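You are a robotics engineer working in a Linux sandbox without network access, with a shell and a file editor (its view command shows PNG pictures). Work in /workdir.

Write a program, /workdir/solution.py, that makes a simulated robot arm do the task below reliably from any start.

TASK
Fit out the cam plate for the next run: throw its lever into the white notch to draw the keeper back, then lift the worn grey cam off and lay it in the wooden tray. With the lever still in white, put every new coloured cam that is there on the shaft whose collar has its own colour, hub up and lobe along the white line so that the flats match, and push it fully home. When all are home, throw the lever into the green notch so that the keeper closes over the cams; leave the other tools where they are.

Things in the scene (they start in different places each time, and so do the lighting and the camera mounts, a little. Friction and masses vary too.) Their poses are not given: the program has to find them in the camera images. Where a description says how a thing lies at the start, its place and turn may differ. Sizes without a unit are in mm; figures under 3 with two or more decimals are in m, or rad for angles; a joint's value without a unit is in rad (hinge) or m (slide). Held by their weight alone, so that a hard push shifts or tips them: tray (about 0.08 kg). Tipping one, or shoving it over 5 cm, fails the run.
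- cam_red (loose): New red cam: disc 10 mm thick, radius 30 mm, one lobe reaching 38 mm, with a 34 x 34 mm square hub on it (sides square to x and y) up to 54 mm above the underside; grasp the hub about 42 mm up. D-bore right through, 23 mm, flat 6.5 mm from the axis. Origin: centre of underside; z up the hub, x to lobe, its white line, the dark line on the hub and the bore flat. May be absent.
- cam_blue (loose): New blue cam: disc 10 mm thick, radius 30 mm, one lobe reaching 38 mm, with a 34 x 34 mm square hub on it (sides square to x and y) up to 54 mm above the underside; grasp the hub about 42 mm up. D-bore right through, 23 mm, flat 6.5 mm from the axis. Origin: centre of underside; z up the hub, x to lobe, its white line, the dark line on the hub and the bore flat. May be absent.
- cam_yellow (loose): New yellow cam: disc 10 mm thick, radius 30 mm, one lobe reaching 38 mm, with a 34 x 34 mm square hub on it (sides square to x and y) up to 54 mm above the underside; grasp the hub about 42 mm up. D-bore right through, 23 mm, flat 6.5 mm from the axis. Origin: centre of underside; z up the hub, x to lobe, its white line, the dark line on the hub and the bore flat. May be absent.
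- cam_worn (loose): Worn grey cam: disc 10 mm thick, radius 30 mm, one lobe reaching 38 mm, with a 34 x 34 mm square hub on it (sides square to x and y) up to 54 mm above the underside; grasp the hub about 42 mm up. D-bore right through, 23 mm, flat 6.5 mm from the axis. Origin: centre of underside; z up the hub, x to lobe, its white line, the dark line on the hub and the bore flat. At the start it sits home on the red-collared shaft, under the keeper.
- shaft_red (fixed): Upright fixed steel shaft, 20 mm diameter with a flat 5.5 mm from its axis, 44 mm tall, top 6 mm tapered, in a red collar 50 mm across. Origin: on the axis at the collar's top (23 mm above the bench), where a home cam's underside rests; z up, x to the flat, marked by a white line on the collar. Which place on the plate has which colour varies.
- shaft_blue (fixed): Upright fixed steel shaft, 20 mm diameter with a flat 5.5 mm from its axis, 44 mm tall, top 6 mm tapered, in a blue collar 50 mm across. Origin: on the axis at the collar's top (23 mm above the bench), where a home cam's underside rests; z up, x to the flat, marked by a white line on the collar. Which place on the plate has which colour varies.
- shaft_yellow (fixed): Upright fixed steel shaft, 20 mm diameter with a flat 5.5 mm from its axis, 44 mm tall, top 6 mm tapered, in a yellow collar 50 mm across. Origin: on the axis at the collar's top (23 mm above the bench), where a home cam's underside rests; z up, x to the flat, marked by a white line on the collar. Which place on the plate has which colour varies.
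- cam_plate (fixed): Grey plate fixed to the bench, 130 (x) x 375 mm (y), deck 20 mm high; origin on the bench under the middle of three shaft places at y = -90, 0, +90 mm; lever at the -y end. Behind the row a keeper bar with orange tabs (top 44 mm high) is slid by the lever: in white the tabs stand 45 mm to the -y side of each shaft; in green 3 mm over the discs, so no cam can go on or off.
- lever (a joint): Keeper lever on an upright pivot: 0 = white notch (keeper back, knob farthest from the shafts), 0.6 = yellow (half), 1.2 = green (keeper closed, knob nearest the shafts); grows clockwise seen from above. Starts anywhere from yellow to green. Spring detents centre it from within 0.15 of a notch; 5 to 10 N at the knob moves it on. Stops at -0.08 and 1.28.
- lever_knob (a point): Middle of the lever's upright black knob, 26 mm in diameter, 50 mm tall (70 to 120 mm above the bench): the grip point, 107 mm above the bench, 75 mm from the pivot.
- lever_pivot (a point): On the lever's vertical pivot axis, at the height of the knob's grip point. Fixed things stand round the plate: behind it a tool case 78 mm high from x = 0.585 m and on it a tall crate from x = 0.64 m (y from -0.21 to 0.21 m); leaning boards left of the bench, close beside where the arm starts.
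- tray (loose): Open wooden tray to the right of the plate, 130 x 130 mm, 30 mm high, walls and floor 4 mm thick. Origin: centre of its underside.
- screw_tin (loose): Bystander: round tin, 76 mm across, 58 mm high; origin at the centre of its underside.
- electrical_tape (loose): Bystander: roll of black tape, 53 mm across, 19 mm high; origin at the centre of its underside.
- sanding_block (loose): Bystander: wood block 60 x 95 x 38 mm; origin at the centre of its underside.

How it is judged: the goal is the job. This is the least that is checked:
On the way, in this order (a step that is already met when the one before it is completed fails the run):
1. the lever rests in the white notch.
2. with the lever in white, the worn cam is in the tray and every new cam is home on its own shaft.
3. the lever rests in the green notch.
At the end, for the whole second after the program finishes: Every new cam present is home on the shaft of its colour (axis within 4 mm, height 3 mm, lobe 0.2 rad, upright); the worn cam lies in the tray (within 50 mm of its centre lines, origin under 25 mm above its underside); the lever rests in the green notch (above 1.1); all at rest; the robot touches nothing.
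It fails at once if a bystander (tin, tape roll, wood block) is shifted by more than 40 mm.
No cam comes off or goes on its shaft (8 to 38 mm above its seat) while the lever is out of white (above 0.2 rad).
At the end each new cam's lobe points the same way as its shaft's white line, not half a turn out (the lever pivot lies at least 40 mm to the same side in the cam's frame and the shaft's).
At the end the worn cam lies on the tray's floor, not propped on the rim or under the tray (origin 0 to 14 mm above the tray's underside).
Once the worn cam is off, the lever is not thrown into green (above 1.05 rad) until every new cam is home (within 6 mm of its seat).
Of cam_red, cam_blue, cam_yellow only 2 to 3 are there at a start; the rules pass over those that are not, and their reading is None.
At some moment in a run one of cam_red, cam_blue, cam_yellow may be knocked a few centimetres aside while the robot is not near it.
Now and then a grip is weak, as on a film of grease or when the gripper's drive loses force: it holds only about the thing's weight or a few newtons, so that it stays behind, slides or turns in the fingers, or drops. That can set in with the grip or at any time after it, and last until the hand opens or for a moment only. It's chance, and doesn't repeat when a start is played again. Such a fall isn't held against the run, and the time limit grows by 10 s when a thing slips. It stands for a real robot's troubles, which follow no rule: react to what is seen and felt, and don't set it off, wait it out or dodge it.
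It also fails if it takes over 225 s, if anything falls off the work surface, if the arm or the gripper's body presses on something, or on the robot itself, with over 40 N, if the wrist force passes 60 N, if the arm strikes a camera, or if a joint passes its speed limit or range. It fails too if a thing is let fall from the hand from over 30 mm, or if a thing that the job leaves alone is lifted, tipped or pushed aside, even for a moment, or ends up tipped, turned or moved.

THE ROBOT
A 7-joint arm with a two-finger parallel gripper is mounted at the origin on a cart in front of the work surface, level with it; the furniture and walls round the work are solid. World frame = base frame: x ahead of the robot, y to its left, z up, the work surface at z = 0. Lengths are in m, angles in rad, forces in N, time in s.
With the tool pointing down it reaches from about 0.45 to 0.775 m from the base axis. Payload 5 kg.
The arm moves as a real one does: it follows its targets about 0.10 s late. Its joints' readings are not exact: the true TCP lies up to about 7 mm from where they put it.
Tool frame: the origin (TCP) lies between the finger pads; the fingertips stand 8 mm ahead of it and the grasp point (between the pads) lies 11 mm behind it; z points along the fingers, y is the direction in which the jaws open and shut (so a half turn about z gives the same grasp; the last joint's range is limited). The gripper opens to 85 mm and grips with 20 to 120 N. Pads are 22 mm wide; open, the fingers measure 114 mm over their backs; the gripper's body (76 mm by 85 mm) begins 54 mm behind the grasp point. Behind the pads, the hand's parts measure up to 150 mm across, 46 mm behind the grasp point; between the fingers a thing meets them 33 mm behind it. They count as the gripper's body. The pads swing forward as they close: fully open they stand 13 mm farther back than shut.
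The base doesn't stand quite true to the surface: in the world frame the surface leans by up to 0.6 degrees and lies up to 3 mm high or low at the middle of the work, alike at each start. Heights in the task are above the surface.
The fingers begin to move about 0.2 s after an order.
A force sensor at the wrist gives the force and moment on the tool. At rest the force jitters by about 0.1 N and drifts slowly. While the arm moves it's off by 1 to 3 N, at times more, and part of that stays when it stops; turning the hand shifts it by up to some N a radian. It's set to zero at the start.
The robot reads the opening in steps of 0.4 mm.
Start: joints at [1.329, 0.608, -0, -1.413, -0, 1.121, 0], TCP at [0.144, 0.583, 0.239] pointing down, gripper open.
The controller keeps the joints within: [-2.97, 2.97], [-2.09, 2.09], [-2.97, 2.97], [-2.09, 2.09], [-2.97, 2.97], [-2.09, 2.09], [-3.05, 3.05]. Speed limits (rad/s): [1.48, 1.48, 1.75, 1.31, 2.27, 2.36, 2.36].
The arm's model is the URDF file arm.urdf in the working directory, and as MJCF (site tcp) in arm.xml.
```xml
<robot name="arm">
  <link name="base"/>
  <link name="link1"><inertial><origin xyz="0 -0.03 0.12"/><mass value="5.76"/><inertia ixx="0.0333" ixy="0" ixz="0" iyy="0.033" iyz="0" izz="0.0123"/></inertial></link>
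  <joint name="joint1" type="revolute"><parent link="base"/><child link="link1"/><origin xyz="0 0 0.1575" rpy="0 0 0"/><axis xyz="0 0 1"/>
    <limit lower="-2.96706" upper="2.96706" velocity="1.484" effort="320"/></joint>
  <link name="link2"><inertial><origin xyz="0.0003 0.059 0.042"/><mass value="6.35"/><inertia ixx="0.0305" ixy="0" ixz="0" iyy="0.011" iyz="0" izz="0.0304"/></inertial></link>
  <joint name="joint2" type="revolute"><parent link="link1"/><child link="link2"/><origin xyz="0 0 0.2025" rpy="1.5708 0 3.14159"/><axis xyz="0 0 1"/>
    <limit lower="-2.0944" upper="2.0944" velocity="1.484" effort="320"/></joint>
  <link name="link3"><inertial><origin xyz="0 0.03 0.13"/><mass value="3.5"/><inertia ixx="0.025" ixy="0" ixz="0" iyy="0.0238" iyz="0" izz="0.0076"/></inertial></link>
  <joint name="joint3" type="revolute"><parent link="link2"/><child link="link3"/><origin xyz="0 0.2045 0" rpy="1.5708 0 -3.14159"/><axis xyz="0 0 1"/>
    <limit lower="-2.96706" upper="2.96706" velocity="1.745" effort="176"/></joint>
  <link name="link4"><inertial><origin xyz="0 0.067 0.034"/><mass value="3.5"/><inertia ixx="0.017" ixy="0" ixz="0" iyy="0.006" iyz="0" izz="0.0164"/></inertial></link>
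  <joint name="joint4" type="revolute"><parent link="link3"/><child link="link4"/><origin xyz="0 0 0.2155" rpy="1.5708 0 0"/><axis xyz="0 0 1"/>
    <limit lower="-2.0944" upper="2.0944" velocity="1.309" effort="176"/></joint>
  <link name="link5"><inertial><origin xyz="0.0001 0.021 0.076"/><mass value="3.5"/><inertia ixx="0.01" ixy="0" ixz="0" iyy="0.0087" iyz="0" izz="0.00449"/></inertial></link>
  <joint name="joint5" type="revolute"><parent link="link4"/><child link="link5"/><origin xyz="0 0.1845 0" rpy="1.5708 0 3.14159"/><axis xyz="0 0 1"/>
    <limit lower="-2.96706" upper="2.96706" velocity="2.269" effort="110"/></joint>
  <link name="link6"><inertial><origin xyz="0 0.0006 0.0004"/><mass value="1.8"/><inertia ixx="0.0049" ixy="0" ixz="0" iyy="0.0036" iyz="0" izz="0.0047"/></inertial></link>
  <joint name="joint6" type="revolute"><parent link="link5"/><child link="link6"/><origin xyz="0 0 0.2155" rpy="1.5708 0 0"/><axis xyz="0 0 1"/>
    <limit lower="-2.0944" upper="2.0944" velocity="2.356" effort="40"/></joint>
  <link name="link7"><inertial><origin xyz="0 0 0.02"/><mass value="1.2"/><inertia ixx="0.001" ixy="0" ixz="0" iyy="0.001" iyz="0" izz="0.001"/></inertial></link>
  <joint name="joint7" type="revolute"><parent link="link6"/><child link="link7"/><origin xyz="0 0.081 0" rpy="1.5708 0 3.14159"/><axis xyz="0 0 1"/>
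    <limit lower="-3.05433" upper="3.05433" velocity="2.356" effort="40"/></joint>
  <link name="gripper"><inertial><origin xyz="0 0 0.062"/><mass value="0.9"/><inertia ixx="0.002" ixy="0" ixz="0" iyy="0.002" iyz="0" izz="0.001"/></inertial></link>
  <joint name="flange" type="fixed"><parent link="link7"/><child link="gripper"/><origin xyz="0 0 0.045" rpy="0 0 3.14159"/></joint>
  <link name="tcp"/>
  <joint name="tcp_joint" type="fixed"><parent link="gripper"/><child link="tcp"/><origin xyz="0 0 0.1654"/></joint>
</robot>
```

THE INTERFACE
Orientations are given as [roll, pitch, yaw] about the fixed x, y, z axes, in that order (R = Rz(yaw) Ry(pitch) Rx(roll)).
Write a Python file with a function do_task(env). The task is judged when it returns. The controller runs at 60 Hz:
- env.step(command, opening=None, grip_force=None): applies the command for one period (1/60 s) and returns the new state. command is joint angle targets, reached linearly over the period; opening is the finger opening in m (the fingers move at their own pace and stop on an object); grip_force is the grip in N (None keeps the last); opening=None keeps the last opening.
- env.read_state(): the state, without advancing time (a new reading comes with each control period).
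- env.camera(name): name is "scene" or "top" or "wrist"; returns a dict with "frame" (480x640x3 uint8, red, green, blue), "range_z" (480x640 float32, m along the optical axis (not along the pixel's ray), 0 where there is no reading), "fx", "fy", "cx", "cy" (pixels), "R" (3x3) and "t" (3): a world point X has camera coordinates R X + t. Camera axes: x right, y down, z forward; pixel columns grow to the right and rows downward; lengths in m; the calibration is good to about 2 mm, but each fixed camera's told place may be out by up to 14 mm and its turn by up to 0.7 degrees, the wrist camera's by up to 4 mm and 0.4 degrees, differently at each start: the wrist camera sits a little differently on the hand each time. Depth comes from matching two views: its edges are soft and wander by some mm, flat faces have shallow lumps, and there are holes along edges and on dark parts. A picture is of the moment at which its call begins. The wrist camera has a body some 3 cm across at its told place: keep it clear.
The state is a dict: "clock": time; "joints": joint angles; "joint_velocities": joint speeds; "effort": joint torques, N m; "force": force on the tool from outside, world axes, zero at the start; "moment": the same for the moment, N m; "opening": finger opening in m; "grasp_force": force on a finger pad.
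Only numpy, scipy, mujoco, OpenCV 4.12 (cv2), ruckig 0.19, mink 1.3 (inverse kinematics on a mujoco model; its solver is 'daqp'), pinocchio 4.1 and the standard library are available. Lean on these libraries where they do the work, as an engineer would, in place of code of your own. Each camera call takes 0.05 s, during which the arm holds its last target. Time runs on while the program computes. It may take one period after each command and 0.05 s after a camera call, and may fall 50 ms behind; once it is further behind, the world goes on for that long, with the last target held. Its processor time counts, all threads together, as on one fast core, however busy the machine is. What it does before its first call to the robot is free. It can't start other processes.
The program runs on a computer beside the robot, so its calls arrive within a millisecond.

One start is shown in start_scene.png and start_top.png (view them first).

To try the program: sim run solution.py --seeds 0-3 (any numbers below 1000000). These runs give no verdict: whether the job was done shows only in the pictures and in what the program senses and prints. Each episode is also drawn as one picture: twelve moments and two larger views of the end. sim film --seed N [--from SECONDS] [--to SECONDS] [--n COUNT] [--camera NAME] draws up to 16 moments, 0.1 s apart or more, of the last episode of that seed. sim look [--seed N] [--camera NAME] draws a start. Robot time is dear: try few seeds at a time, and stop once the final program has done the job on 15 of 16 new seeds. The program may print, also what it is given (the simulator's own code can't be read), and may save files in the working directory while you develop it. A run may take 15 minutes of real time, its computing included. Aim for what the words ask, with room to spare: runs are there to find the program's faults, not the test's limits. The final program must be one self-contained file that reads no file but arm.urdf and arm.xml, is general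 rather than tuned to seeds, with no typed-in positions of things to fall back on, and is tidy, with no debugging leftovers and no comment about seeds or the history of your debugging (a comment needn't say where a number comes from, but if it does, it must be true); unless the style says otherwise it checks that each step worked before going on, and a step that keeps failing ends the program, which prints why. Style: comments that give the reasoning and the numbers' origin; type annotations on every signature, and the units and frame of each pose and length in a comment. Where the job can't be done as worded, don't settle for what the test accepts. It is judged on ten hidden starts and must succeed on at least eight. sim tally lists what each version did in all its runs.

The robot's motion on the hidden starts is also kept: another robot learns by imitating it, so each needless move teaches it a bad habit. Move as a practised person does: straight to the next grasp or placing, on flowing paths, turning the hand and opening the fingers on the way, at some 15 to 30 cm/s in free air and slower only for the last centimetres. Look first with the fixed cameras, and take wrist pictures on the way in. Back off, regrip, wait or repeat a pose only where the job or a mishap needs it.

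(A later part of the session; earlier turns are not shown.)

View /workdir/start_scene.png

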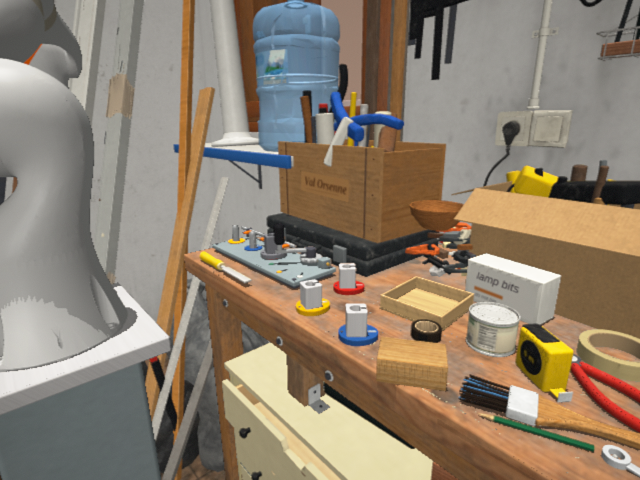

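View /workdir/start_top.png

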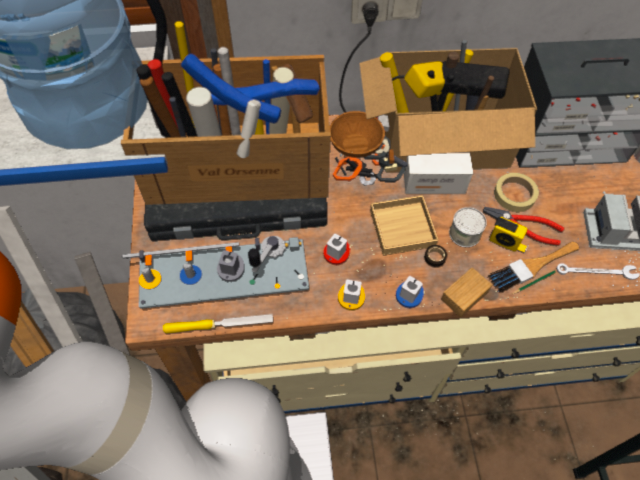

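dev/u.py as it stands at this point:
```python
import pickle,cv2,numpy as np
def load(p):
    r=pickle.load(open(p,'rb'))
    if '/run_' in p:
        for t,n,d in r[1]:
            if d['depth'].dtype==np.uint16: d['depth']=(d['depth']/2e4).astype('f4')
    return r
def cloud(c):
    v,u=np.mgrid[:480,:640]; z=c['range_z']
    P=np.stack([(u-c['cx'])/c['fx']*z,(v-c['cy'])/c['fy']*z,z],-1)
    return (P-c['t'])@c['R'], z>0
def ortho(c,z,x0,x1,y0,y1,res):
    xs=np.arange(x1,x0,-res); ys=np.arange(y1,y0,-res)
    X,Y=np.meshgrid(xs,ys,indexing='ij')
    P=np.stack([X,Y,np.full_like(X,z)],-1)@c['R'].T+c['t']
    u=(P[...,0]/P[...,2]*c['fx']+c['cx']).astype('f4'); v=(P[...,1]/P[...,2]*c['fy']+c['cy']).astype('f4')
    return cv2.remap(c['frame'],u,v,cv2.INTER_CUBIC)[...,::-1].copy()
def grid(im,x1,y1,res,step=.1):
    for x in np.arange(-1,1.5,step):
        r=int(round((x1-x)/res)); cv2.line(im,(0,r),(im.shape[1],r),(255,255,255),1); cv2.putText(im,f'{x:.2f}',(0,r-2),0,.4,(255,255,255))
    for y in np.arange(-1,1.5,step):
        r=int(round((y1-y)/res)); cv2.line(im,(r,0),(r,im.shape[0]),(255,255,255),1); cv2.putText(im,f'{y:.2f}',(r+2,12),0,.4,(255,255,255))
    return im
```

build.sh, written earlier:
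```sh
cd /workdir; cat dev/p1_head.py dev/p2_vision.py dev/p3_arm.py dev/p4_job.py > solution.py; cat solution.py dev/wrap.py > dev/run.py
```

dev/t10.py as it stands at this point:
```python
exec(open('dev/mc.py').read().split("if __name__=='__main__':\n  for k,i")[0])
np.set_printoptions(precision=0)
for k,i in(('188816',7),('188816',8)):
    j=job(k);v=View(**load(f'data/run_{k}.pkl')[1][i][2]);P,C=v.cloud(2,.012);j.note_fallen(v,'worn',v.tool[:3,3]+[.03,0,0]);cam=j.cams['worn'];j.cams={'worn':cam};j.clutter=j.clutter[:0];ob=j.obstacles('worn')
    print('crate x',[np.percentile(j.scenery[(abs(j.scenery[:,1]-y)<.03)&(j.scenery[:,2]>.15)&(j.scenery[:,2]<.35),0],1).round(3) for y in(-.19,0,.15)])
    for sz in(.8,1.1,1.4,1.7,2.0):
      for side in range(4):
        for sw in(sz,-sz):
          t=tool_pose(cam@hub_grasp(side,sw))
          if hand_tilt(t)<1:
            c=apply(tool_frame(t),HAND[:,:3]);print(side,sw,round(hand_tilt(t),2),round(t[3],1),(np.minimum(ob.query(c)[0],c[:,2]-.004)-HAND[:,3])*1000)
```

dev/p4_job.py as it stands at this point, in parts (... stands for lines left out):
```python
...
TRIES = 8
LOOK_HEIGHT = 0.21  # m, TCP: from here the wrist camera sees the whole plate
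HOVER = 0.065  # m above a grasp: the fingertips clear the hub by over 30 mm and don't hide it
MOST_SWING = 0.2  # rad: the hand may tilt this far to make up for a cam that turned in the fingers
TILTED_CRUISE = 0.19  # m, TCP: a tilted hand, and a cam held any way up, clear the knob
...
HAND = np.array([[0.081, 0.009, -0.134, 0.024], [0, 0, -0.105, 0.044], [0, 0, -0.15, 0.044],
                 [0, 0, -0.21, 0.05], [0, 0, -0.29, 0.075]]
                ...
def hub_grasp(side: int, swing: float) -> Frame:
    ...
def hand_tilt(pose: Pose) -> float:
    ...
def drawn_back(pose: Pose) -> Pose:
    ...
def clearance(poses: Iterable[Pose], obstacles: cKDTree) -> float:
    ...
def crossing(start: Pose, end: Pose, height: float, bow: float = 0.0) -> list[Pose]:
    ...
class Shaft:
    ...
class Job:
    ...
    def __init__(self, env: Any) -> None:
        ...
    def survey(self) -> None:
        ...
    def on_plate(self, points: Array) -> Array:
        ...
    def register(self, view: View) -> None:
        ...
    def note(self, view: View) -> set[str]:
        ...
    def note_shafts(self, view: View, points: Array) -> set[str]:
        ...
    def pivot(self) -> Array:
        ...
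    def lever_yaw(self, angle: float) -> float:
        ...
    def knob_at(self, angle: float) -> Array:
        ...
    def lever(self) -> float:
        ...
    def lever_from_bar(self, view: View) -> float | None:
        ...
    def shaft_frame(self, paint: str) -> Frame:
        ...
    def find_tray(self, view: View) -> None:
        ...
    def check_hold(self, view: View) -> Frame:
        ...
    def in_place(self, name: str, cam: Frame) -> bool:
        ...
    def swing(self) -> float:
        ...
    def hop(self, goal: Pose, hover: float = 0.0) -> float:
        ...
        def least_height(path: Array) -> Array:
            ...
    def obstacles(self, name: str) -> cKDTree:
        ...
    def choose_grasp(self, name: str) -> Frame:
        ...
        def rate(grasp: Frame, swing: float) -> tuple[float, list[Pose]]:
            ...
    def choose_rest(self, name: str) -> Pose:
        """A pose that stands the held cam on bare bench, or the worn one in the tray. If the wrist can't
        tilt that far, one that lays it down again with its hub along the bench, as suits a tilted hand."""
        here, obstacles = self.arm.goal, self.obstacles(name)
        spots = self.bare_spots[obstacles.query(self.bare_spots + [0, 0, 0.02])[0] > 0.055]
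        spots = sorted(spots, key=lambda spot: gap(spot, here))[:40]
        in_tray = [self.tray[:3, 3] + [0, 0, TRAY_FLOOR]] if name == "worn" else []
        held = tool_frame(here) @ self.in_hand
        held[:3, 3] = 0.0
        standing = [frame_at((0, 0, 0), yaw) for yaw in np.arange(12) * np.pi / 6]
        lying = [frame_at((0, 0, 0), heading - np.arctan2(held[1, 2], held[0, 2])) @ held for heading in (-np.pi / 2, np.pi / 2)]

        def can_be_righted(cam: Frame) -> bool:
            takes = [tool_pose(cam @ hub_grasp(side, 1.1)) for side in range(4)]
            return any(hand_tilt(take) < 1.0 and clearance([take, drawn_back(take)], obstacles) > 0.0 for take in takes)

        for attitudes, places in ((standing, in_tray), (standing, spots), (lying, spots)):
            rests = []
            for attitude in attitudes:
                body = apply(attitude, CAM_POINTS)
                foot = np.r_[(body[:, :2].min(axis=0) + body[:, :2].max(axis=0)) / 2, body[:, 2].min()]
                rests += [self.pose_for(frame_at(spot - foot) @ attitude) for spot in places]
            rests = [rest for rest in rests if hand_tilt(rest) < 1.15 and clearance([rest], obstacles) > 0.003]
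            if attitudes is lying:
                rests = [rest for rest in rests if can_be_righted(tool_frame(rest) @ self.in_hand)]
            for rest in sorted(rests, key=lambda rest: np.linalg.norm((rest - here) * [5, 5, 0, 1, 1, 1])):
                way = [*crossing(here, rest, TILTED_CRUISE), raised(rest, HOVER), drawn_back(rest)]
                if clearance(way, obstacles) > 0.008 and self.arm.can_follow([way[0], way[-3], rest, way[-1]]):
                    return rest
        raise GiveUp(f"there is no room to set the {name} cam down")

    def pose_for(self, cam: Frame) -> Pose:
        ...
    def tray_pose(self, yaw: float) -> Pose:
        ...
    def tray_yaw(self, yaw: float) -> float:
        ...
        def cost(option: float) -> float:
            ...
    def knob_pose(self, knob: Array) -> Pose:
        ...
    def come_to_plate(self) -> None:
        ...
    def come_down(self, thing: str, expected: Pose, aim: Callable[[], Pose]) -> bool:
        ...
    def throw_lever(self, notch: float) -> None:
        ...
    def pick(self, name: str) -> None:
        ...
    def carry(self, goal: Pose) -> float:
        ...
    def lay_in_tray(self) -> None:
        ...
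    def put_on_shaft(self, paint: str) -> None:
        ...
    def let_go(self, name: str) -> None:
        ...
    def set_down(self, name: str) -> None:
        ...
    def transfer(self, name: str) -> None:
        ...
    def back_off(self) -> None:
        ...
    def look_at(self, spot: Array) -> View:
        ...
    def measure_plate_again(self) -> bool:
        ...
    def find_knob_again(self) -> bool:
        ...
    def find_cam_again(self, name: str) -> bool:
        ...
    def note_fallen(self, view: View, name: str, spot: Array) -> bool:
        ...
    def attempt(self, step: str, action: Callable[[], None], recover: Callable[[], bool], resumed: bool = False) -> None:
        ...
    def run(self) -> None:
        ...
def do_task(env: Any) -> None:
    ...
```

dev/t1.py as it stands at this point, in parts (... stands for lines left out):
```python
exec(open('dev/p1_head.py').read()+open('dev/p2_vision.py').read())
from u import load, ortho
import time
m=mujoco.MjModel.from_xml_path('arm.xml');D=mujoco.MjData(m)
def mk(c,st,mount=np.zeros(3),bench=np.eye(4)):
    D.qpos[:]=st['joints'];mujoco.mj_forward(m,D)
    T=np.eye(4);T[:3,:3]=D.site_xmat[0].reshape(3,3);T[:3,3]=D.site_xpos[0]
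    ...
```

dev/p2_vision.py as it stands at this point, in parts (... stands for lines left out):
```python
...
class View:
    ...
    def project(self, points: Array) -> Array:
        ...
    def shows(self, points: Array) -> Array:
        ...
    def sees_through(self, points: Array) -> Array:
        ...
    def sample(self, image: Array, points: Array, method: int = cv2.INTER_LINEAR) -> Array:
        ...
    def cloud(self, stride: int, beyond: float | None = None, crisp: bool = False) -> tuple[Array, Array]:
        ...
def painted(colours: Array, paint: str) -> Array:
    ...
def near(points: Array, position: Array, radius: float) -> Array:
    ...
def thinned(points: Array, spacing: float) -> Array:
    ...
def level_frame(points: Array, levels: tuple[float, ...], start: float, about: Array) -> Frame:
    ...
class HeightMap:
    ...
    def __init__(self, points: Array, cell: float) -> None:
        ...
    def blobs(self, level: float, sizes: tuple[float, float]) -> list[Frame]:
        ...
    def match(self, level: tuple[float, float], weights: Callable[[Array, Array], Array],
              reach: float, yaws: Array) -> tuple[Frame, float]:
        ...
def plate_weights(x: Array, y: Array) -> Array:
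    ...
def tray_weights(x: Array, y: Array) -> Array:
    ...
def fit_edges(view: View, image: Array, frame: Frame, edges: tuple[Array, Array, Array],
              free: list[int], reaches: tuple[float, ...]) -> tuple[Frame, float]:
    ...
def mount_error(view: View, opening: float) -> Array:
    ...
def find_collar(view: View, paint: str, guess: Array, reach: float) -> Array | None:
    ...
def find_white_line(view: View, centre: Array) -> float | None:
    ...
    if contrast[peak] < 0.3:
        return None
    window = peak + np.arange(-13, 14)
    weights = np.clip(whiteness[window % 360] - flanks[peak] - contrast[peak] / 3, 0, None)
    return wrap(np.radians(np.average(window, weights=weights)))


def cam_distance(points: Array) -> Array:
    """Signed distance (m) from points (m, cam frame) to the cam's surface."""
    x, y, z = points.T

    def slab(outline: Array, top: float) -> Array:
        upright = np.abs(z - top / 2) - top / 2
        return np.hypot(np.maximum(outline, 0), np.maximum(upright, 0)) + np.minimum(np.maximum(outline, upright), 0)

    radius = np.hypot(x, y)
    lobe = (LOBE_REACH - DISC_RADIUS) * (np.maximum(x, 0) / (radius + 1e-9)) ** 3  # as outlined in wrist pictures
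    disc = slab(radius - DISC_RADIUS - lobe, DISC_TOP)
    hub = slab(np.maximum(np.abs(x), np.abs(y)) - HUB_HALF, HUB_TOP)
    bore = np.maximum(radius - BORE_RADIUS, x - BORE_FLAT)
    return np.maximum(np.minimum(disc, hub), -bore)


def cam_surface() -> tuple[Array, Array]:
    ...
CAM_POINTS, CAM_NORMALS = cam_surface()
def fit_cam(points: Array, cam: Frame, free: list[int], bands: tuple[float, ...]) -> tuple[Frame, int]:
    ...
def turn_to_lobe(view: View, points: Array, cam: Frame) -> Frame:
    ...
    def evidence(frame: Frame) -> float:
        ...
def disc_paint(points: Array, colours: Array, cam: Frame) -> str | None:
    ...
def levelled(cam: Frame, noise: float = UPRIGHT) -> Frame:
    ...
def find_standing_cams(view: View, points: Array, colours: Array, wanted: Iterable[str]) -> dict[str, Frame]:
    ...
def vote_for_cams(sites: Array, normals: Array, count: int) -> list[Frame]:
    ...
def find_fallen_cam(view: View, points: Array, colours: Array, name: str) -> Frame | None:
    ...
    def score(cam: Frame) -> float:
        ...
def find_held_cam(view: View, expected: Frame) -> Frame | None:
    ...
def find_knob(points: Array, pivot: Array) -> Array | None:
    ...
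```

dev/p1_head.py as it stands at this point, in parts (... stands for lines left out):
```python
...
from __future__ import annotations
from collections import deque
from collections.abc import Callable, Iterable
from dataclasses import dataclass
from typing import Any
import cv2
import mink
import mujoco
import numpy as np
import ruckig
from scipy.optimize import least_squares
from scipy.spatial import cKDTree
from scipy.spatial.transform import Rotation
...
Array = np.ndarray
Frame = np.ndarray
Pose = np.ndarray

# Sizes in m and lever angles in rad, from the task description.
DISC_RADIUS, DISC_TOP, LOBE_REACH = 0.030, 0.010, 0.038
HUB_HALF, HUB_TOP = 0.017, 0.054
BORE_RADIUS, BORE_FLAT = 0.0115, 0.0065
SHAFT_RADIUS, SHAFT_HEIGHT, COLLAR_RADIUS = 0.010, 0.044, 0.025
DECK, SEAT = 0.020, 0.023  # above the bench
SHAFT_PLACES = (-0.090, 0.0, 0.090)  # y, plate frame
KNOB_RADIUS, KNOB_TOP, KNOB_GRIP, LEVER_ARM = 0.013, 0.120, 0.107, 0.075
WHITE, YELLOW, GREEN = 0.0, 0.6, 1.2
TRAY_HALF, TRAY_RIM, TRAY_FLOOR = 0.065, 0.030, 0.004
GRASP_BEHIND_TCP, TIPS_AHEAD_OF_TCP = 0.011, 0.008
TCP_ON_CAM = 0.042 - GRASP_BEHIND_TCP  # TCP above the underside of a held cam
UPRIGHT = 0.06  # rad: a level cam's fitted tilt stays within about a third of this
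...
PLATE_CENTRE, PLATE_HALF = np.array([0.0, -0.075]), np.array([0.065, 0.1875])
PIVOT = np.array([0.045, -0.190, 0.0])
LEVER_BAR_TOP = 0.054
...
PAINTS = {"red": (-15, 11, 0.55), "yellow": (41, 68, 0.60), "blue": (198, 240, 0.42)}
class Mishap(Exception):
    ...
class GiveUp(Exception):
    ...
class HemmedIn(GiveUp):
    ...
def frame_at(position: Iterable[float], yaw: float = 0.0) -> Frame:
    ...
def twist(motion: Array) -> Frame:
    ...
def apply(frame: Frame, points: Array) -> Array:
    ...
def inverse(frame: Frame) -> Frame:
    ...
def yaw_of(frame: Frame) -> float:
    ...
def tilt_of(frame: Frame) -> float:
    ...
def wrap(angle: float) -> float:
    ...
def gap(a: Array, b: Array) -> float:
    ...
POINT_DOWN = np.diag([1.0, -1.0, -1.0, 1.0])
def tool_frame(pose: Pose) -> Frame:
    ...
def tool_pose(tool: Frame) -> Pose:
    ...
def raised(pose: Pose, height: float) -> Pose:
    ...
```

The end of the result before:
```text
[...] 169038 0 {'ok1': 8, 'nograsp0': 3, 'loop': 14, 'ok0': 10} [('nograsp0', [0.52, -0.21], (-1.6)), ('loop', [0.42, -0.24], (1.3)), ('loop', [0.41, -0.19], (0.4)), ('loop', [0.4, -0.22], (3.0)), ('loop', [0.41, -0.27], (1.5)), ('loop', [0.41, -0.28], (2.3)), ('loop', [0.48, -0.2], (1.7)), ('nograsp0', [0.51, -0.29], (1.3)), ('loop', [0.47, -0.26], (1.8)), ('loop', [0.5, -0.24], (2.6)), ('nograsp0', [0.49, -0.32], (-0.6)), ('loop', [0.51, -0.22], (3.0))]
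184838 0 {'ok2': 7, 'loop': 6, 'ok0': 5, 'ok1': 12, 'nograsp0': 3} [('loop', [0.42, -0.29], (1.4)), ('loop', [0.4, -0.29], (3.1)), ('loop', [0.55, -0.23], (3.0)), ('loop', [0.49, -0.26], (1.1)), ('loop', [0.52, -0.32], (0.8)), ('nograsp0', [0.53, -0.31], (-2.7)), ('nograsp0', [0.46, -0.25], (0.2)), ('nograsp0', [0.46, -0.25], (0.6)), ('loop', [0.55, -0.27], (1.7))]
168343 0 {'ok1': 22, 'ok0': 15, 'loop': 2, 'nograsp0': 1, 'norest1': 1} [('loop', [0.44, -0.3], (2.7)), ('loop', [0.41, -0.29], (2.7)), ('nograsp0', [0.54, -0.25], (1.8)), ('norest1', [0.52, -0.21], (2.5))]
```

```bash
cd /workdir; cat > dev/t10.py <<'E'
exec(open('dev/mc.py').read().split("if __name__=='__main__':\n  for k,i")[0])
cr=Job.choose_rest
def cr2(s,n):
    r=cr(s,n);c=tool_frame(r)@s.in_hand;print('  swing',round(s.swing,2),'rest',r,'cam',c[:3,3],c[:3,2]);return r
Job.choose_rest=cr2
cf=Arm.can_follow
def cf2(s,p):
    r=cf(s,p)
    if not r: print('     nofollow',np.array(p[-1]))
    return r
Arm.can_follow=cf2
for k,x,y,h in(('169038',.42,-.24,1.3),('184838',.42,-.29,1.4),('184838',.46,-.25,.2),('188816',.49,-.3,-1.6)):
    cam=frame_at((x,y,.03),h)@twist(np.array([0,0,0,0,1.85,0]))@frame_at((0,0,0),1.57);print(k,trial(k,'worn',cam,{}))
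E
python dev/t10.py | uniq | head -70
```

```text
  swing 1.55 rest [ 0.41 -0.25  0.02 -1.57 -0.3  -0.  ] cam [ 0.41 -0.29  0.03] [ 0.    0.96 -0.28]
     nofollow [ 0.41 -0.25  0.02  1.57 -0.75 -0.  ]
     nofollow [ 0.41 -0.25  0.02 -1.57 -0.75 -0.  ]
     nofollow [ 0.41 -0.25  0.02  1.57 -0.6  -0.  ]
     nofollow [ 0.41 -0.25  0.02 -1.57 -0.6  -0.  ]
  swing 1.4 rest [ 0.41 -0.25  0.02 -1.57 -0.45 -0.  ] cam [ 0.41 -0.29  0.03] [ 0.    0.96 -0.28]
     nofollow [ 0.41 -0.25  0.02  1.57 -0.75 -0.  ]
     nofollow [ 0.41 -0.25  0.02 -1.57 -0.75 -0.  ]
     nofollow [ 0.41 -0.25  0.02  1.57 -0.6  -0.  ]
     nofollow [ 0.41 -0.25  0.02 -1.57 -0.6  -0.  ]
  swing 1.4 rest [ 0.41 -0.25  0.02 -1.57 -0.45 -0.  ] cam [ 0.41 -0.29  0.03] [ 0.    0.96 -0.28]
169038 loop
  swing 1.4 rest [ 0.42 -0.29  0.02  1.57 -0.45 -0.  ] cam [ 0.42 -0.33  0.03] [ 0.    0.96 -0.28]
     nofollow [ 0.53 -0.45  0.07  0.52  0.55 -0.95]
     nofollow [ 0.52 -0.43  0.07 -0.   -0.   -1.1 ]
     nofollow [ 0.53 -0.4   0.07 -0.52 -0.55 -0.95]
  swing 1.1 rest [ 0.42 -0.29  0.04  1.57  1.1  -0.  ] cam [ 0.42 -0.29 -0.  ] [ 0. -0.  1.]
184838 ok1
184838 nograsp0
  swing 1.85 rest [ 0.46 -0.31  0.02  1.57 -0.    0.  ] cam [ 0.46 -0.27  0.03] [ 0.   -0.96 -0.28]
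     nofollow [ 0.55 -0.34  0.08  2.09 -0.82 -0.47]
  swing 0.95 rest [ 0.58 -0.39  0.04 -2.09  0.82 -0.48] cam [ 0.58 -0.39  0.  ] [ 0. -0.  1.]
188816 ok1
```

```bash
cd /workdir; python - <<'E'
def sub(s,a,b):
    assert a in s, a
    return s.replace(a,b)
s=open('dev/p4_job.py').read()
s=sub(s," @ held for heading in (-np.pi / 2, np.pi / 2)]"," @ held for heading in (-1.85, -1.55, -1.25)]")
s=sub(s,"its hub along the bench, as suits a tilted hand.","its hub to the right: the arm can lean\n        the hand that way, and nothing tall stands there.")
open('dev/p4_job.py','w').write(s)
E
sh dev/build.sh; python dev/mc.py | sed 's/np.float64//g' | tail -4;  sim run dev/drop.py --seeds 9-11
```

```text
188816 0 {'ok1': 29, 'ok0': 7, 'nograsp0': 1} [('nograsp0', [0.49, -0.3], (-1.6))]
169038 0 {'ok1': 22, 'nograsp0': 3, 'ok0': 10} [('nograsp0', [0.52, -0.21], (-1.6)), ('nograsp0', [0.51, -0.29], (1.3)), ('nograsp0', [0.49, -0.32], (-0.6))]
184838 0 {'loop': 4, 'ok1': 21, 'ok0': 5, 'nograsp0': 3} [('loop', [0.55, -0.32], (0.6)), ('loop', [0.54, -0.25], (-0.9)), ('loop', [0.52, -0.32], (0.8)), ('nograsp0', [0.53, -0.31], (-2.7)), ('loop', [0.53, -0.28], (-1.3)), ('nograsp0', [0.46, -0.25], (0.2)), ('nograsp0', [0.46, -0.25], (0.6))]
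168343 0 {'ok1': 25, 'ok0': 15, 'nograsp0': 1} [('nograsp0', [0.54, -0.25], (1.8))]
seed 9: ran (34.98 s, 1.68 s of it while the program computed)
  peaks (forces smoothed over 0.04 s; joint_speed as a share of its limit): {'wrist_N': 10.84, 'joint_speed': 0.73}
  printed:
        . 2.9 #2 41ms knob 0.639 r77.5; shaft blue [488.6  61.3  23. ] -0.643; shaft yellow [483.6 151.3  22.9] 0.501; worn [492.2 -26.9  22.7] 0.685
      2.9 s  measure the plate: done
        . 3.6 #3 60ms blue [ 414.9 -279.7   -0.3] 0.707; knob 0.618 r76.2; worn [491.7 -27.8  21.7] 0.712; yellow [ 519.1 -277.3   -0.5] 0.149
        . bar 0.048471900003436263
      5.7 s  lever to white: done
        . grasp worn [ 0.49 -0.03  0.05  0.71 -0.    0.  ] swing 0.00 14ms
        . 7.1 #5 43ms shaft blue [487.   63.1  22.3] -0.639; worn [491.6 -27.1  22.1] 0.732
        . bow 0.03
    INJECT 9.26 [ 0.493 -0.192  0.167  0.135  0.     0.   ]
      9.9 s  worn cam: it slipped out of the fingers
        . 10.5 #6 53ms blue [ 413.2 -282.5   -1.5] 0.740; yellow [ 531.9 -312.    -2.1] 0.338
        . 11.5 #7 28ms knob -0.014 r79.9; yellow [ 531.2 -312.1   -1.6] 0.380
        . #7 fallen [ 515.7 -212.7   49.5] yaw 0.860 tilt 2.430 1.79
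     11.5 s  the worn cam is on its side, and righting it takes room; taking the others first
        . grasp yellow [ 0.53 -0.31  0.03 -1.19 -0.    0.  ] swing 0.00 12ms
        . 14.3 #8 28ms yellow [ 531.8 -311.2   -1.7] 0.366
        . 17.5 #9 held [-0.6 -0.2 31.2] at [488.2  98.4 133.6] yaw 0.485 tilt 0.000
        . 17.5 #9 24ms shaft blue [487.4  63.9  22.9] -0.639; shaft red [492.2 -25.3  23. ] 0.705
        . 19.7 #10 held [-0.6 -0.2 31.1] at [482.4 154.2  23. ] yaw 0.501 tilt 0.000
     19.9 s  yellow cam: done
        . grasp blue [ 0.41 -0.28  0.03  0.74 -0.    0.  ] swing 0.00 9ms
        . 22.4 #11 24ms blue [ 413.3 -280.5   -0.7] 0.714
    INJECT 24.42 [ 0.435 -0.178  0.167  0.313  0.     0.   ]
     25.0 s  blue cam: it slipped out of the fingers
        . 25.6 #12 24ms shaft blue [487.3  62.3  22.4] -0.642; shaft red [492.3 -27.6  22.6] 0.730
        . 26.6 #13 24ms knob 0.019 r75.4; shaft blue [487.7  61.9  22.7] -0.634; shaft red [492.7 -27.7  22.9] 0.723
        . #13 fallen False 0.01
        . 27.8 #14 16ms shaft blue [488.4  63.8  23.4] -0.645
        . #14 fallen False 0.01
        . 29.5 #15 12ms knob 0.021 r76.5
        . #15 fallen False 0.01
        . 31.3 #16 16ms shaft blue [488.4  64.   23.5] -0.650
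        . #16 fallen False 0.01
        . 33.6 #17 8ms knob 0.024 r77.2
        . #17 fallen False 0.02
    Stopped: the blue cam can't be found
    log 184838 plate [488.6  61.3   0. ] yaw 0.056 tilt 0.000 tray [ 576.8 -421.6    0. ] yaw 0.000 tilt 0.000 mount [-0.  -1.4  1.1]
seed 10: ran (36.03 s, 1.98 s of it while the program computed)
  peaks (forces smoothed over 0.04 s; joint_speed as a share of its limit): {'wrist_N': 12.21, 'joint_speed': 0.64}
  printed:
        . 2.7 #2 40ms knob 1.216 r76.4; shaft blue [498.3 185.9  23. ] -0.328; shaft yellow [485.9   7.2  22.9] 0.619; worn [492.3  97.1  22.8] 0.441
      2.7 s  measure the plate: done
        . 3.5 #3 36ms knob 1.197 r74.2; shaft yellow [485.3   5.1  22.6] 0.628; worn [491.8  95.3  22.3] 0.473
        . bar 0.007927878636843744
      6.1 s  lever to white: done
        . grasp worn [ 0.49  0.1   0.05  0.47 -0.    0.  ] swing 0.00 12ms
        . 7.8 #5 43ms shaft blue [498.1 186.3  22.4] -0.321; shaft yellow [485.6   7.6  22.3] 0.622; worn [491.6  97.   22. ] 0.504
        . bow 0.03
    INJECT 10.35 [ 0.498 -0.172  0.167 -0.183  0.     0.   ]
     10.9 s  worn cam: it slipped out of the fingers
        . 11.5 #6 8ms 
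        . 12.7 #7 25ms worn [ 510.8 -220.    -0.2] -0.351
        . grasp worn [ 0.51 -0.22  0.03 -0.35 -0.    0.  ] swing 0.00 14ms
        . 13.5 #8 47ms worn [ 512.4 -218.6   -0.4] -0.393; yellow [ 392.8 -375.6    0.3] -0.197
        . 15.5 #9 held [-0.1 -0.1 31.5] at [ 536.  -304.4   78.5] yaw -0.563 tilt 0.000
        . 15.5 #9 24ms yellow [ 392.5 -376.3    0.4] -0.208
        . 16.9 #10 held [-0.1 -0.1 31.4] at [ 551.  -376.1    3.9] yaw -0.700 tilt 0.000
     17.2 s  worn cam: done
        . grasp yellow [ 0.39 -0.38  0.03 -0.21 -0.    0.  ] swing 0.00 7ms
        . 18.9 #11 48ms red [ 438.7 -290.6    0. ] -0.178; yellow [ 390.8 -376.4    0.8] -0.177
    INJECT 21.02 [ 0.432 -0.208  0.167  0.173  0.     0.   ]
     21.6 s  yellow cam: it slipped out of the fingers
        . 22.2 #12 45ms red [ 440.8 -286.6    0.3] -0.135; shaft red [491.1  95.4  22.3] 0.483; shaft yellow [485.    6.   22.6] 0.627
        . 23.3 #13 36ms knob 0.018 r74.6; red [ 441.7 -287.2    0.6] 1.402; shaft yellow [485.3   5.4  22.9] 0.630
        . #13 fallen [411.8 -80.6  48.4] yaw 1.696 tilt 2.304 0.96
     23.3 s  the yellow cam is on its side, and righting it takes room; taking the others first
        . grasp red [ 0.44 -0.29  0.03 -0.17 -0.    0.  ] swing 0.00 12ms
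        . 25.4 #14 28ms red [ 440.  -289.2    0.2] -0.220
        . grasp red [ 0.44 -0.29  0.03 -0.22 -0.    0.  ] swing 0.00 6ms
        . 25.9 #15 28ms red [ 439.9 -290.1    0.1] -0.153
        . 28.9 #16 held [-0.  -0.2 31.3] at [484.2  39.1 133.6] yaw 0.391 tilt 0.000
        . 28.9 #16 20ms shaft red [491.8  96.3  22.5] 0.481
        . 31.1 #17 held [-0.1 -0.2 31.2] at [491.8  96.3  22. ] yaw 0.481 tilt 0.000
     31.4 s  red cam: done
        . 32.3 #18 28ms shaft blue [498.1 186.5  22.5] -0.322; shaft yellow [485.9   7.9  22.3] 0.625
        . 33.7 #19 20ms knob 0.005 r76.1; shaft yellow [484.7   4.9  22.8] 0.628
        . #19 fallen [411.2 -80.9  48.4] yaw 1.829 tilt 2.304 0.93
    Stopped: the hand can't get at the yellow cam where it lies
    log 174274 plate [492.1  96.6   0. ] yaw -0.070 tilt 0.000 tray [ 563.  -376.1    0.5] yaw 0.061 tilt 0.000 mount [ 2.8  2.6 -1.5]
seed 11: ran (37.33 s, 1.82 s of it while the program computed)
  peaks (forces smoothed over 0.04 s; joint_speed as a share of its limit): {'wrist_N': 13.84, 'joint_speed': 0.62}
  printed:
        . 2.7 #2 40ms knob 0.664 r73.1; worn [481.1 191.   22.6] -0.649
      2.7 s  measure the plate: done
        . 3.4 #3 52ms knob 0.621 r73.9; red [ 389.9 -205.7   -1.2] -0.092; shaft blue [462.5   8.6  21.2] -0.076; shaft yellow [470.9  97.5  20.9] 0.345; yellow [ 519.3 -243.6   -1.4] 0.447
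        . bar 0.04775442513638828
      5.5 s  lever to white: done
        . grasp worn [ 0.48  0.19  0.05  0.92 -0.    0.  ] swing 0.00 14ms
        . 7.6 #5 40ms worn [481.1 192.8  23.1] -0.694
        . bow 0.045
    INJECT 10.41 [ 0.487 -0.152  0.167 -0.171  0.     0.   ]
     11.0 s  worn cam: it slipped out of the fingers
        . 11.6 #6 47ms blue [ 411.9 -374.1   -2.1] -0.579; yellow [ 534.5 -281.    -3.4] 1.070
        . 12.8 #7 28ms knob -0.021 r74.4; yellow [ 534.4 -281.8   -3.5] 1.083
        . #7 fallen [ 486.3 -237.9   27.7] yaw 1.469 tilt 1.864 1.58
     12.8 s  the worn cam is on its side, and righting it takes room; taking the others first
        . grasp yellow [ 0.53 -0.28  0.03  1.08 -0.    0.  ] swing 0.00 12ms
        . 15.4 #8 48ms red [ 389.5 -207.1   -3.8] -0.061; yellow [ 535.3 -280.    -3.4] 1.079
        . 18.2 #9 held [ 1.  -0.3 31.3] at [481.5  40.8 105.6] yaw 0.457 tilt 0.000
        . 18.2 #9 24ms shaft yellow [472.7 104.2  22. ] 0.391
        . 20.5 #10 held [ 0.9 -0.2 31.2] at [472.7 104.1  22.3] yaw 0.391 tilt 0.000
     20.7 s  yellow cam: done
        . grasp blue [ 0.41 -0.37  0.03  0.99 -0.    0.  ] swing 0.00 7ms
        . 23.3 #11 44ms blue [ 411.6 -373.6   -3.1] -0.545; red [ 388.2 -207.6   -4.1] -0.066
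    INJECT 25.48 [ 0.438 -0.176  0.167  1.264  0.     0.   ]
        . 26.1 #12 held [ 5.6 -1.6 11.9] at [456.2 -34.8 153.8] yaw 3.000 tilt 0.037
        . 26.1 #12 37ms knob 0.030 r73.2
     26.3 s  blue cam: it slipped out of the fingers
        . 26.9 #13 19ms shaft blue [464.   12.8  22.1] -0.079
        . 28.7 #14 40ms knob 0.026 r72.5; red [ 390.7 -205.1   -0.5] -0.067; shaft blue [463.6  11.1  22.2] -0.076; shaft red [480.7 189.6  22. ] -0.685
        . #14 fallen False 0.02
        . 29.9 #15 16ms shaft red [481.2 191.7  23.6] -0.684
        . #15 fallen False 0.01
        . 31.6 #16 24ms knob 0.004 r72.6; red [ 389.8 -206.9   -1.5] -0.071
        . #16 fallen False 0.02
        . 33.5 #17 12ms shaft red [481.3 192.1  23.8] -0.690
        . #17 fallen False 0.01
        . 35.9 #18 24ms knob -0.029 r76.6; red [ 388.6 -208.1   -3. ] -0.085
        . #18 fallen False 0.02
    Stopped: the blue cam can't be found
    log 191022 plate [473.4  98.2   0. ] yaw -0.107 tilt 0.000 tray [ 577.4 -392.4    0. ] yaw -0.131 tilt 0.000 mount [ 3.3 -1.  -1.2]
seed 9 drawn, picture: /workdir/pics/film_25_9.png
seed 10 drawn, picture: /workdir/pics/film_25_10.png
seed 11 drawn, picture: /workdir/pics/film_25_11.png
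3 run
```

```bash
cd /workdir; python - <<'E'
import sys; sys.path.insert(0,'dev')
from u import *
ims=[]
for k,I in(('184838',(7,13,15)),('174274',(13,19,12)),('191022',(2,12,14))):
    p=load(f'data/run_{k}.pkl')[1]; ims.append(np.hstack([p[i][2]['rgb'][...,::-1] for i in I]))
cv2.imwrite('pics/b.png',np.vstack(ims))
E
sim film --seed 9 --from 24.4 --to 26.5 --n 12 --camera scene
```

View /workdir/pics/b.png

```text
picture: /workdir/pics/part_2_9.png
```

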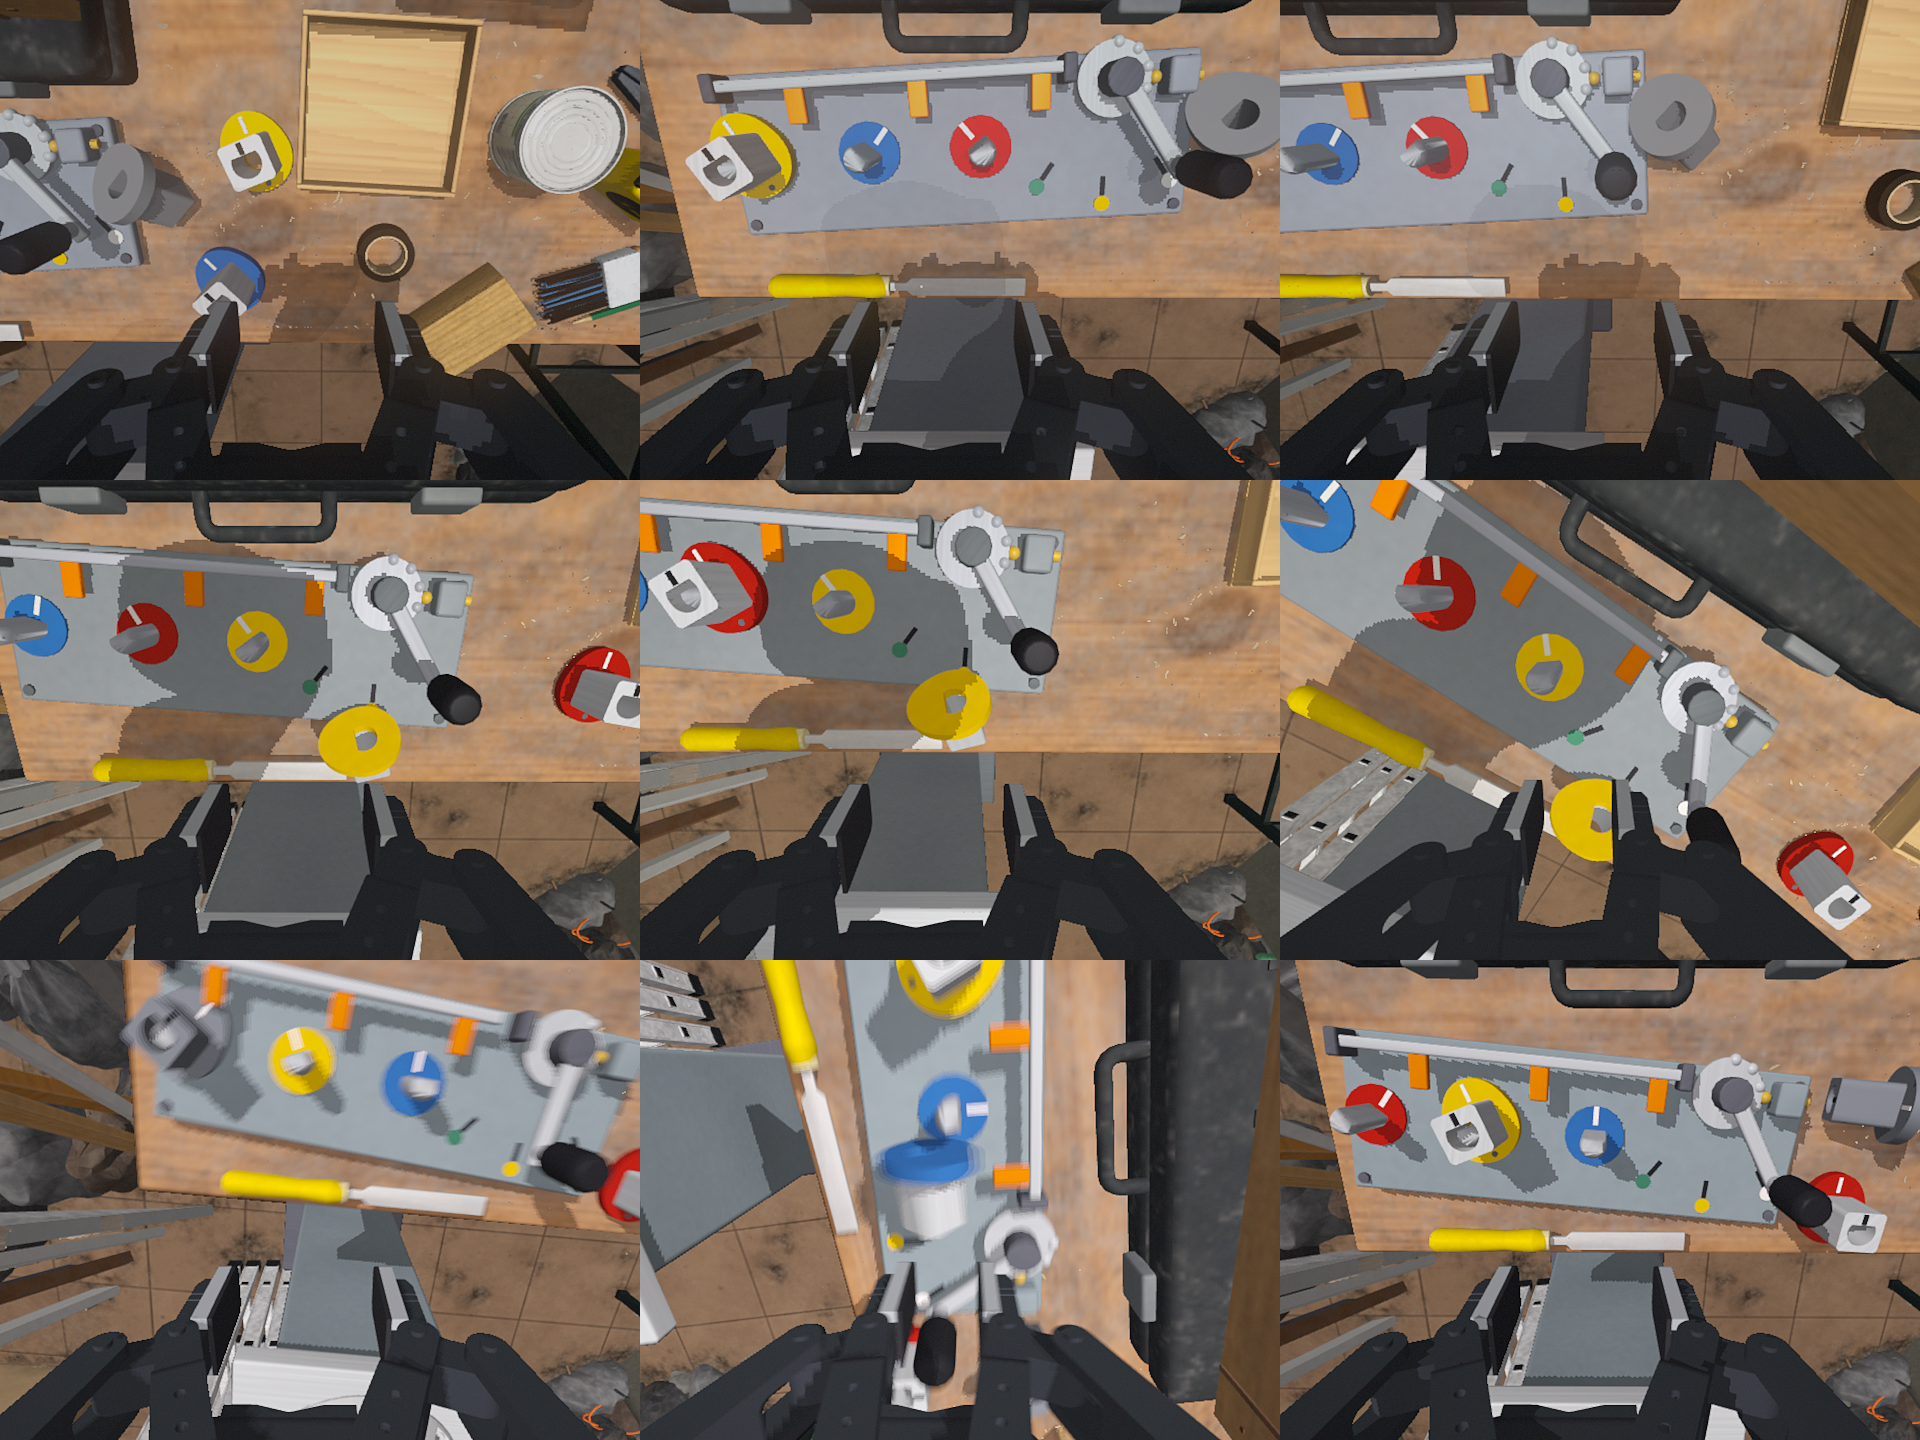

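```bash
cd /workdir; python - <<'E'
def sub(s,a,b):
    assert a in s, a
    return s.replace(a,b)
s=open('dev/p2_vision.py').read()
s=sub(s,'''def cam_distance(''','''def centre_on_shaft(points: Array, shaft: Frame) -> Array | None:
    """A shaft's seat (m), refined from a frame within some mm of it by the points (m) on the shaft.
    A moving camera's colours trail by up to 3 mm; its depth doesn't."""
    local = apply(inverse(shaft), points[near(points, shaft[:3, 3], 0.018)])
    local = local[(local[:, 2] > 0.006) & (local[:, 2] < SHAFT_HEIGHT + 0.003)]
    if len(local) < 60:
        return None

    def distance(shift: Array) -> Array:
        x, y, z = (local - [*shift, 0]).T
        taper = np.clip(z - (SHAFT_HEIGHT - 0.006), 0, None) / 2  # the top is about 3 mm less in radius
        return np.maximum(np.maximum(np.hypot(x, y) - SHAFT_RADIUS, x - SHAFT_FLAT) + taper, z - SHAFT_HEIGHT)

    shift = np.zeros(2)
    for scale in (0.0015, 0.0006):
        shift = least_squares(distance, shift, loss="cauchy", f_scale=scale, x_scale=0.001, max_nfev=8).x
    return apply(shaft, np.r_[shift, 0.0]) if np.mean(np.abs(distance(shift)) < 0.0012) > 0.5 else None


def cam_distance(''')
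open('dev/p2_vision.py','w').write(s)
s=open('dev/p1_head.py').read()
s=sub(s,"SHAFT_RADIUS, SHAFT_HEIGHT, COLLAR_RADIUS = 0.010, 0.044, 0.025","SHAFT_RADIUS, SHAFT_FLAT, SHAFT_HEIGHT, COLLAR_RADIUS = 0.010, 0.0055, 0.044, 0.025")
open('dev/p1_head.py','w').write(s)
E
sh dev/build.sh; cat > dev/t12.py <<'E'
exec(open('dev/t8.py').read().split("if __name__")[0])
np.set_printoptions(precision=1)
for k in ('191022','184838','174274','158196'):
  j=job(k);log,p=load(f'data/run_{k}.pkl');T=np.array([l[2]['clock'] for l in log]);X=np.array([l[0][:3] for l in log]);print(k)
  for i,(t,n,d) in enumerate(p):
    if i<2: continue
    m=min(np.searchsorted(T,t-.01),len(T)-1);vel=(X[m-5]-X[m-7])*30
    v=View(**d);P,C=v.cloud(2,.046 if log[m][2]['opening']<.04 else .012)
    for n,sh in j.shafts.items():
        if sh.yaw is None or gap(v.tool[:3,3],sh.seat)>.14: continue
        deck=P[near(P,sh.seat,.055)&~near(P,sh.seat,.03),2];deck=deck[abs(deck-DECK)<.007]
        if len(deck)<100: continue
        c=find_collar(v,n,np.r_[sh.seat[:2],np.median(deck)+.003],.008)
        if c is None: continue
        t0=time.time();e=centre_on_shaft(P,frame_at(c,sh.yaw))
        print('  ',i,n.ljust(6),'vel',(vel*100).round(),'hand',(v.tool[:3,3]*1000).round(),'col',c[:2]*1000,'dep',None if e is None else (e[:2]*1000,(e-c)[:2]*1000),int((time.time()-t0)*1000))
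E
python dev/t12.py | sed 's/array//g'
```

```text
191022
   2 blue   vel [ 12. -24.  -1.] hand [388.  78. 211.] col [463.8   8.5] dep (([463.8,  12.9]), ([0. , 4.4])) 4
   2 yellow vel [ 12. -24.  -1.] hand [388.  78. 211.] col [472.9  98.9] dep (([472. , 102.2]), ([-0.9,  3.3])) 3
   3 blue   vel [  1. -15. -18.] hand [425. -70. 183.] col [462.5   8.6] dep (([462.8,  10.9]), ([0.3, 2.3])) 3
   9 yellow vel [-5. 26.  0.] hand [481.  40. 137.] col [472.8 104.1] dep (([472. , 102.1]), ([-0.8, -2. ])) 3
   12 blue   vel [ 4. 27. -2.] hand [457. -41. 166.] col [463.7  12.7] dep (([463.2,  11.8]), ([-0.5, -0.9])) 4
   13 blue   vel [0. 0. 0.] hand [464.  13. 160.] col [464.   12.8] dep (([463.4,  12.2]), ([-0.6, -0.6])) 3
   14 blue   vel [-0. -0.  0.] hand [434.  10. 210.] col [463.6  11.2] dep (([463.4,  11.3]), ([-0.2,  0.2])) 3
   15 red    vel [0. 0. 0.] hand [434. 160. 210.] col [481.2 191.7] dep (([481.5, 191.1]), ([ 0.3, -0.5])) 3
   17 red    vel [0. 0. 0.] hand [434. 188. 210.] col [481.3 192.1] dep (([480.7, 192.1]), ([-0.6, -0. ])) 3
184838
   2 blue   vel [ 13. -24.  -1.] hand [443.  35. 211.] col [488.5  61.3] dep (([487.8,  62.5]), ([-0.8,  1.2])) 3
   2 yellow vel [ 13. -24.  -1.] hand [443.  35. 211.] col [483.6 151.3] dep (([483.6, 152.5]), ([0. , 1.2])) 4
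   5 blue   vel [  1.  13. -11.] hand [491. -39. 135.] col [487.   63.1] dep (([486.6,  62.7]), ([-0.4, -0.5])) 3
   9 blue   vel [-3. 27. -3.] hand [488.  98. 165.] col [487.4  63.9] dep (([487.6,  63.6]), ([ 0.2, -0.3])) 3
   9 red    vel [-3. 27. -3.] hand [488.  98. 165.] col [492.2 -25.3] dep (([492.9, -26.4]), ([ 0.6, -1. ])) 3
   12 blue   vel [0. 0. 0.] hand [473.  -2. 167.] col [487.3  62.3] dep (([487.5,  62.6]), ([0.2, 0.3])) 3
   12 red    vel [0. 0. 0.] hand [473.  -2. 167.] col [492.3 -27.6] dep (([491.9, -26.8]), ([-0.3,  0.8])) 3
   13 blue   vel [-0. -0.  0.] hand [442.  -8. 210.] col [487.7  61.8] dep (([488.1,  62.4]), ([0.3, 0.6])) 3
   13 red    vel [-0. -0.  0.] hand [442.  -8. 210.] col [492.7 -27.7] dep (([492.4, -27.5]), ([-0.2,  0.3])) 3
   14 blue   vel [0. 0. 0.] hand [442. 142. 210.] col [488.4  63.8] dep (([488.4,  64.1]), ([-0. ,  0.3])) 3
   16 blue   vel [0. 0. 0.] hand [442. 151. 210.] col [488.4  64. ] dep (([487.7,  63.7]), ([-0.7, -0.3])) 3
174274
   2 blue   vel [ 13. -24.  -1.] hand [419.  70. 211.] col [498.3 185.9] dep (([497.7, 187. ]), ([-0.6,  1.1])) 3
   2 yellow vel [ 13. -24.  -1.] hand [419.  70. 211.] col [485.9   7.2] dep (([485.5,   7.1]), ([-0.4, -0.1])) 4
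   3 yellow vel [  1.  -7. -18.] hand [464. -41. 182.] col [485.3   5.1] dep (([485.5,   5.8]), ([0.2, 0.7])) 3
   5 blue   vel [ 2. 12. -9.] hand [491.  85. 136.] col [498.1 186.3] dep (([497.9, 186.6]), ([-0.3,  0.3])) 3
   5 yellow vel [ 2. 12. -9.] hand [491.  85. 136.] col [485.6   7.6] dep (([485.2,   7.7]), ([-0.4,  0.1])) 3
   12 yellow vel [0. 0. 0.] hand [476. -33. 167.] col [485.   6.] dep (([484.3,   6.5]), ([-0.7,  0.5])) 3
   12 red    vel [0. 0. 0.] hand [476. -33. 167.] col [491.1  95.4] dep (([490.9,  95.2]), ([-0.2, -0.1])) 3
   13 yellow vel [-0. -0.  0.] hand [444. -39. 210.] col [485.4   5.4] dep (([484.9,   6.5]), ([-0.4,  1.1])) 3
   16 red    vel [ 4. 27. -3.] hand [484.  39. 165.] col [491.8  96.3] dep (([491.4,  97.2]), ([-0.4,  0.9])) 3
   18 blue   vel [0. 0. 0.] hand [492.  96. 119.] col [498.  186.5] dep (([497.7, 187. ]), ([-0.3,  0.4])) 3
   18 yellow vel [0. 0. 0.] hand [492.  96. 119.] col [485.9   7.9] dep (([485.6,   7.7]), ([-0.3, -0.3])) 4
   19 yellow vel [-0. -0.  0.] hand [412. -81. 210.] col [484.7   4.9] dep (([484.4,   5.8]), ([-0.3,  0.9])) 3
158196
   2 blue   vel [ 13. -24.  -1.] hand [422.  62. 212.] col [480.5   7.3] dep (([480.2,   7.3]), ([-0.3, -0. ])) 3
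   3 blue   vel [  0.  -6. -19.] hand [459. -41. 181.] col [480.3   6. ] dep (([480.6,   6.4]), ([0.3, 0.4])) 3
   5 blue   vel [ 1.  9. -9.] hand [488.  89. 137.] col [481.4   7. ] dep (([481.1,   6.9]), ([-0.3, -0.1])) 3
   5 yellow vel [ 1.  9. -9.] hand [488.  89. 137.] col [498.3 186.1] dep (([498.4, 186.5]), ([0.2, 0.3])) 3
   9 blue   vel [ 5. 26. -3.] hand [487. 130. 165.] col [481.3   7.8] dep (([481. ,   8.1]), ([-0.4,  0.4])) 2
   9 red    vel [ 5. 26. -3.] hand [487. 130. 165.] col [490.1  97.2] dep (([489.8,  98.6]), ([-0.4,  1.3])) 3
   12 blue   vel [ 8. 26. -3.] hand [475.  44. 165.] col [480.2   7. ] dep (([479.6,   7.2]), ([-0.5,  0.2])) 2
   12 red    vel [ 8. 26. -3.] hand [475.  44. 165.] col [488.7  96.5] dep (([488.3,  97.7]), ([-0.5,  1.3])) 3
   15 blue   vel [ 1.  1. -0.] hand [458. -50.  96.] col [479.9   6.4] dep (([479.4,   6.6]), ([-0.5,  0.2])) 3
```

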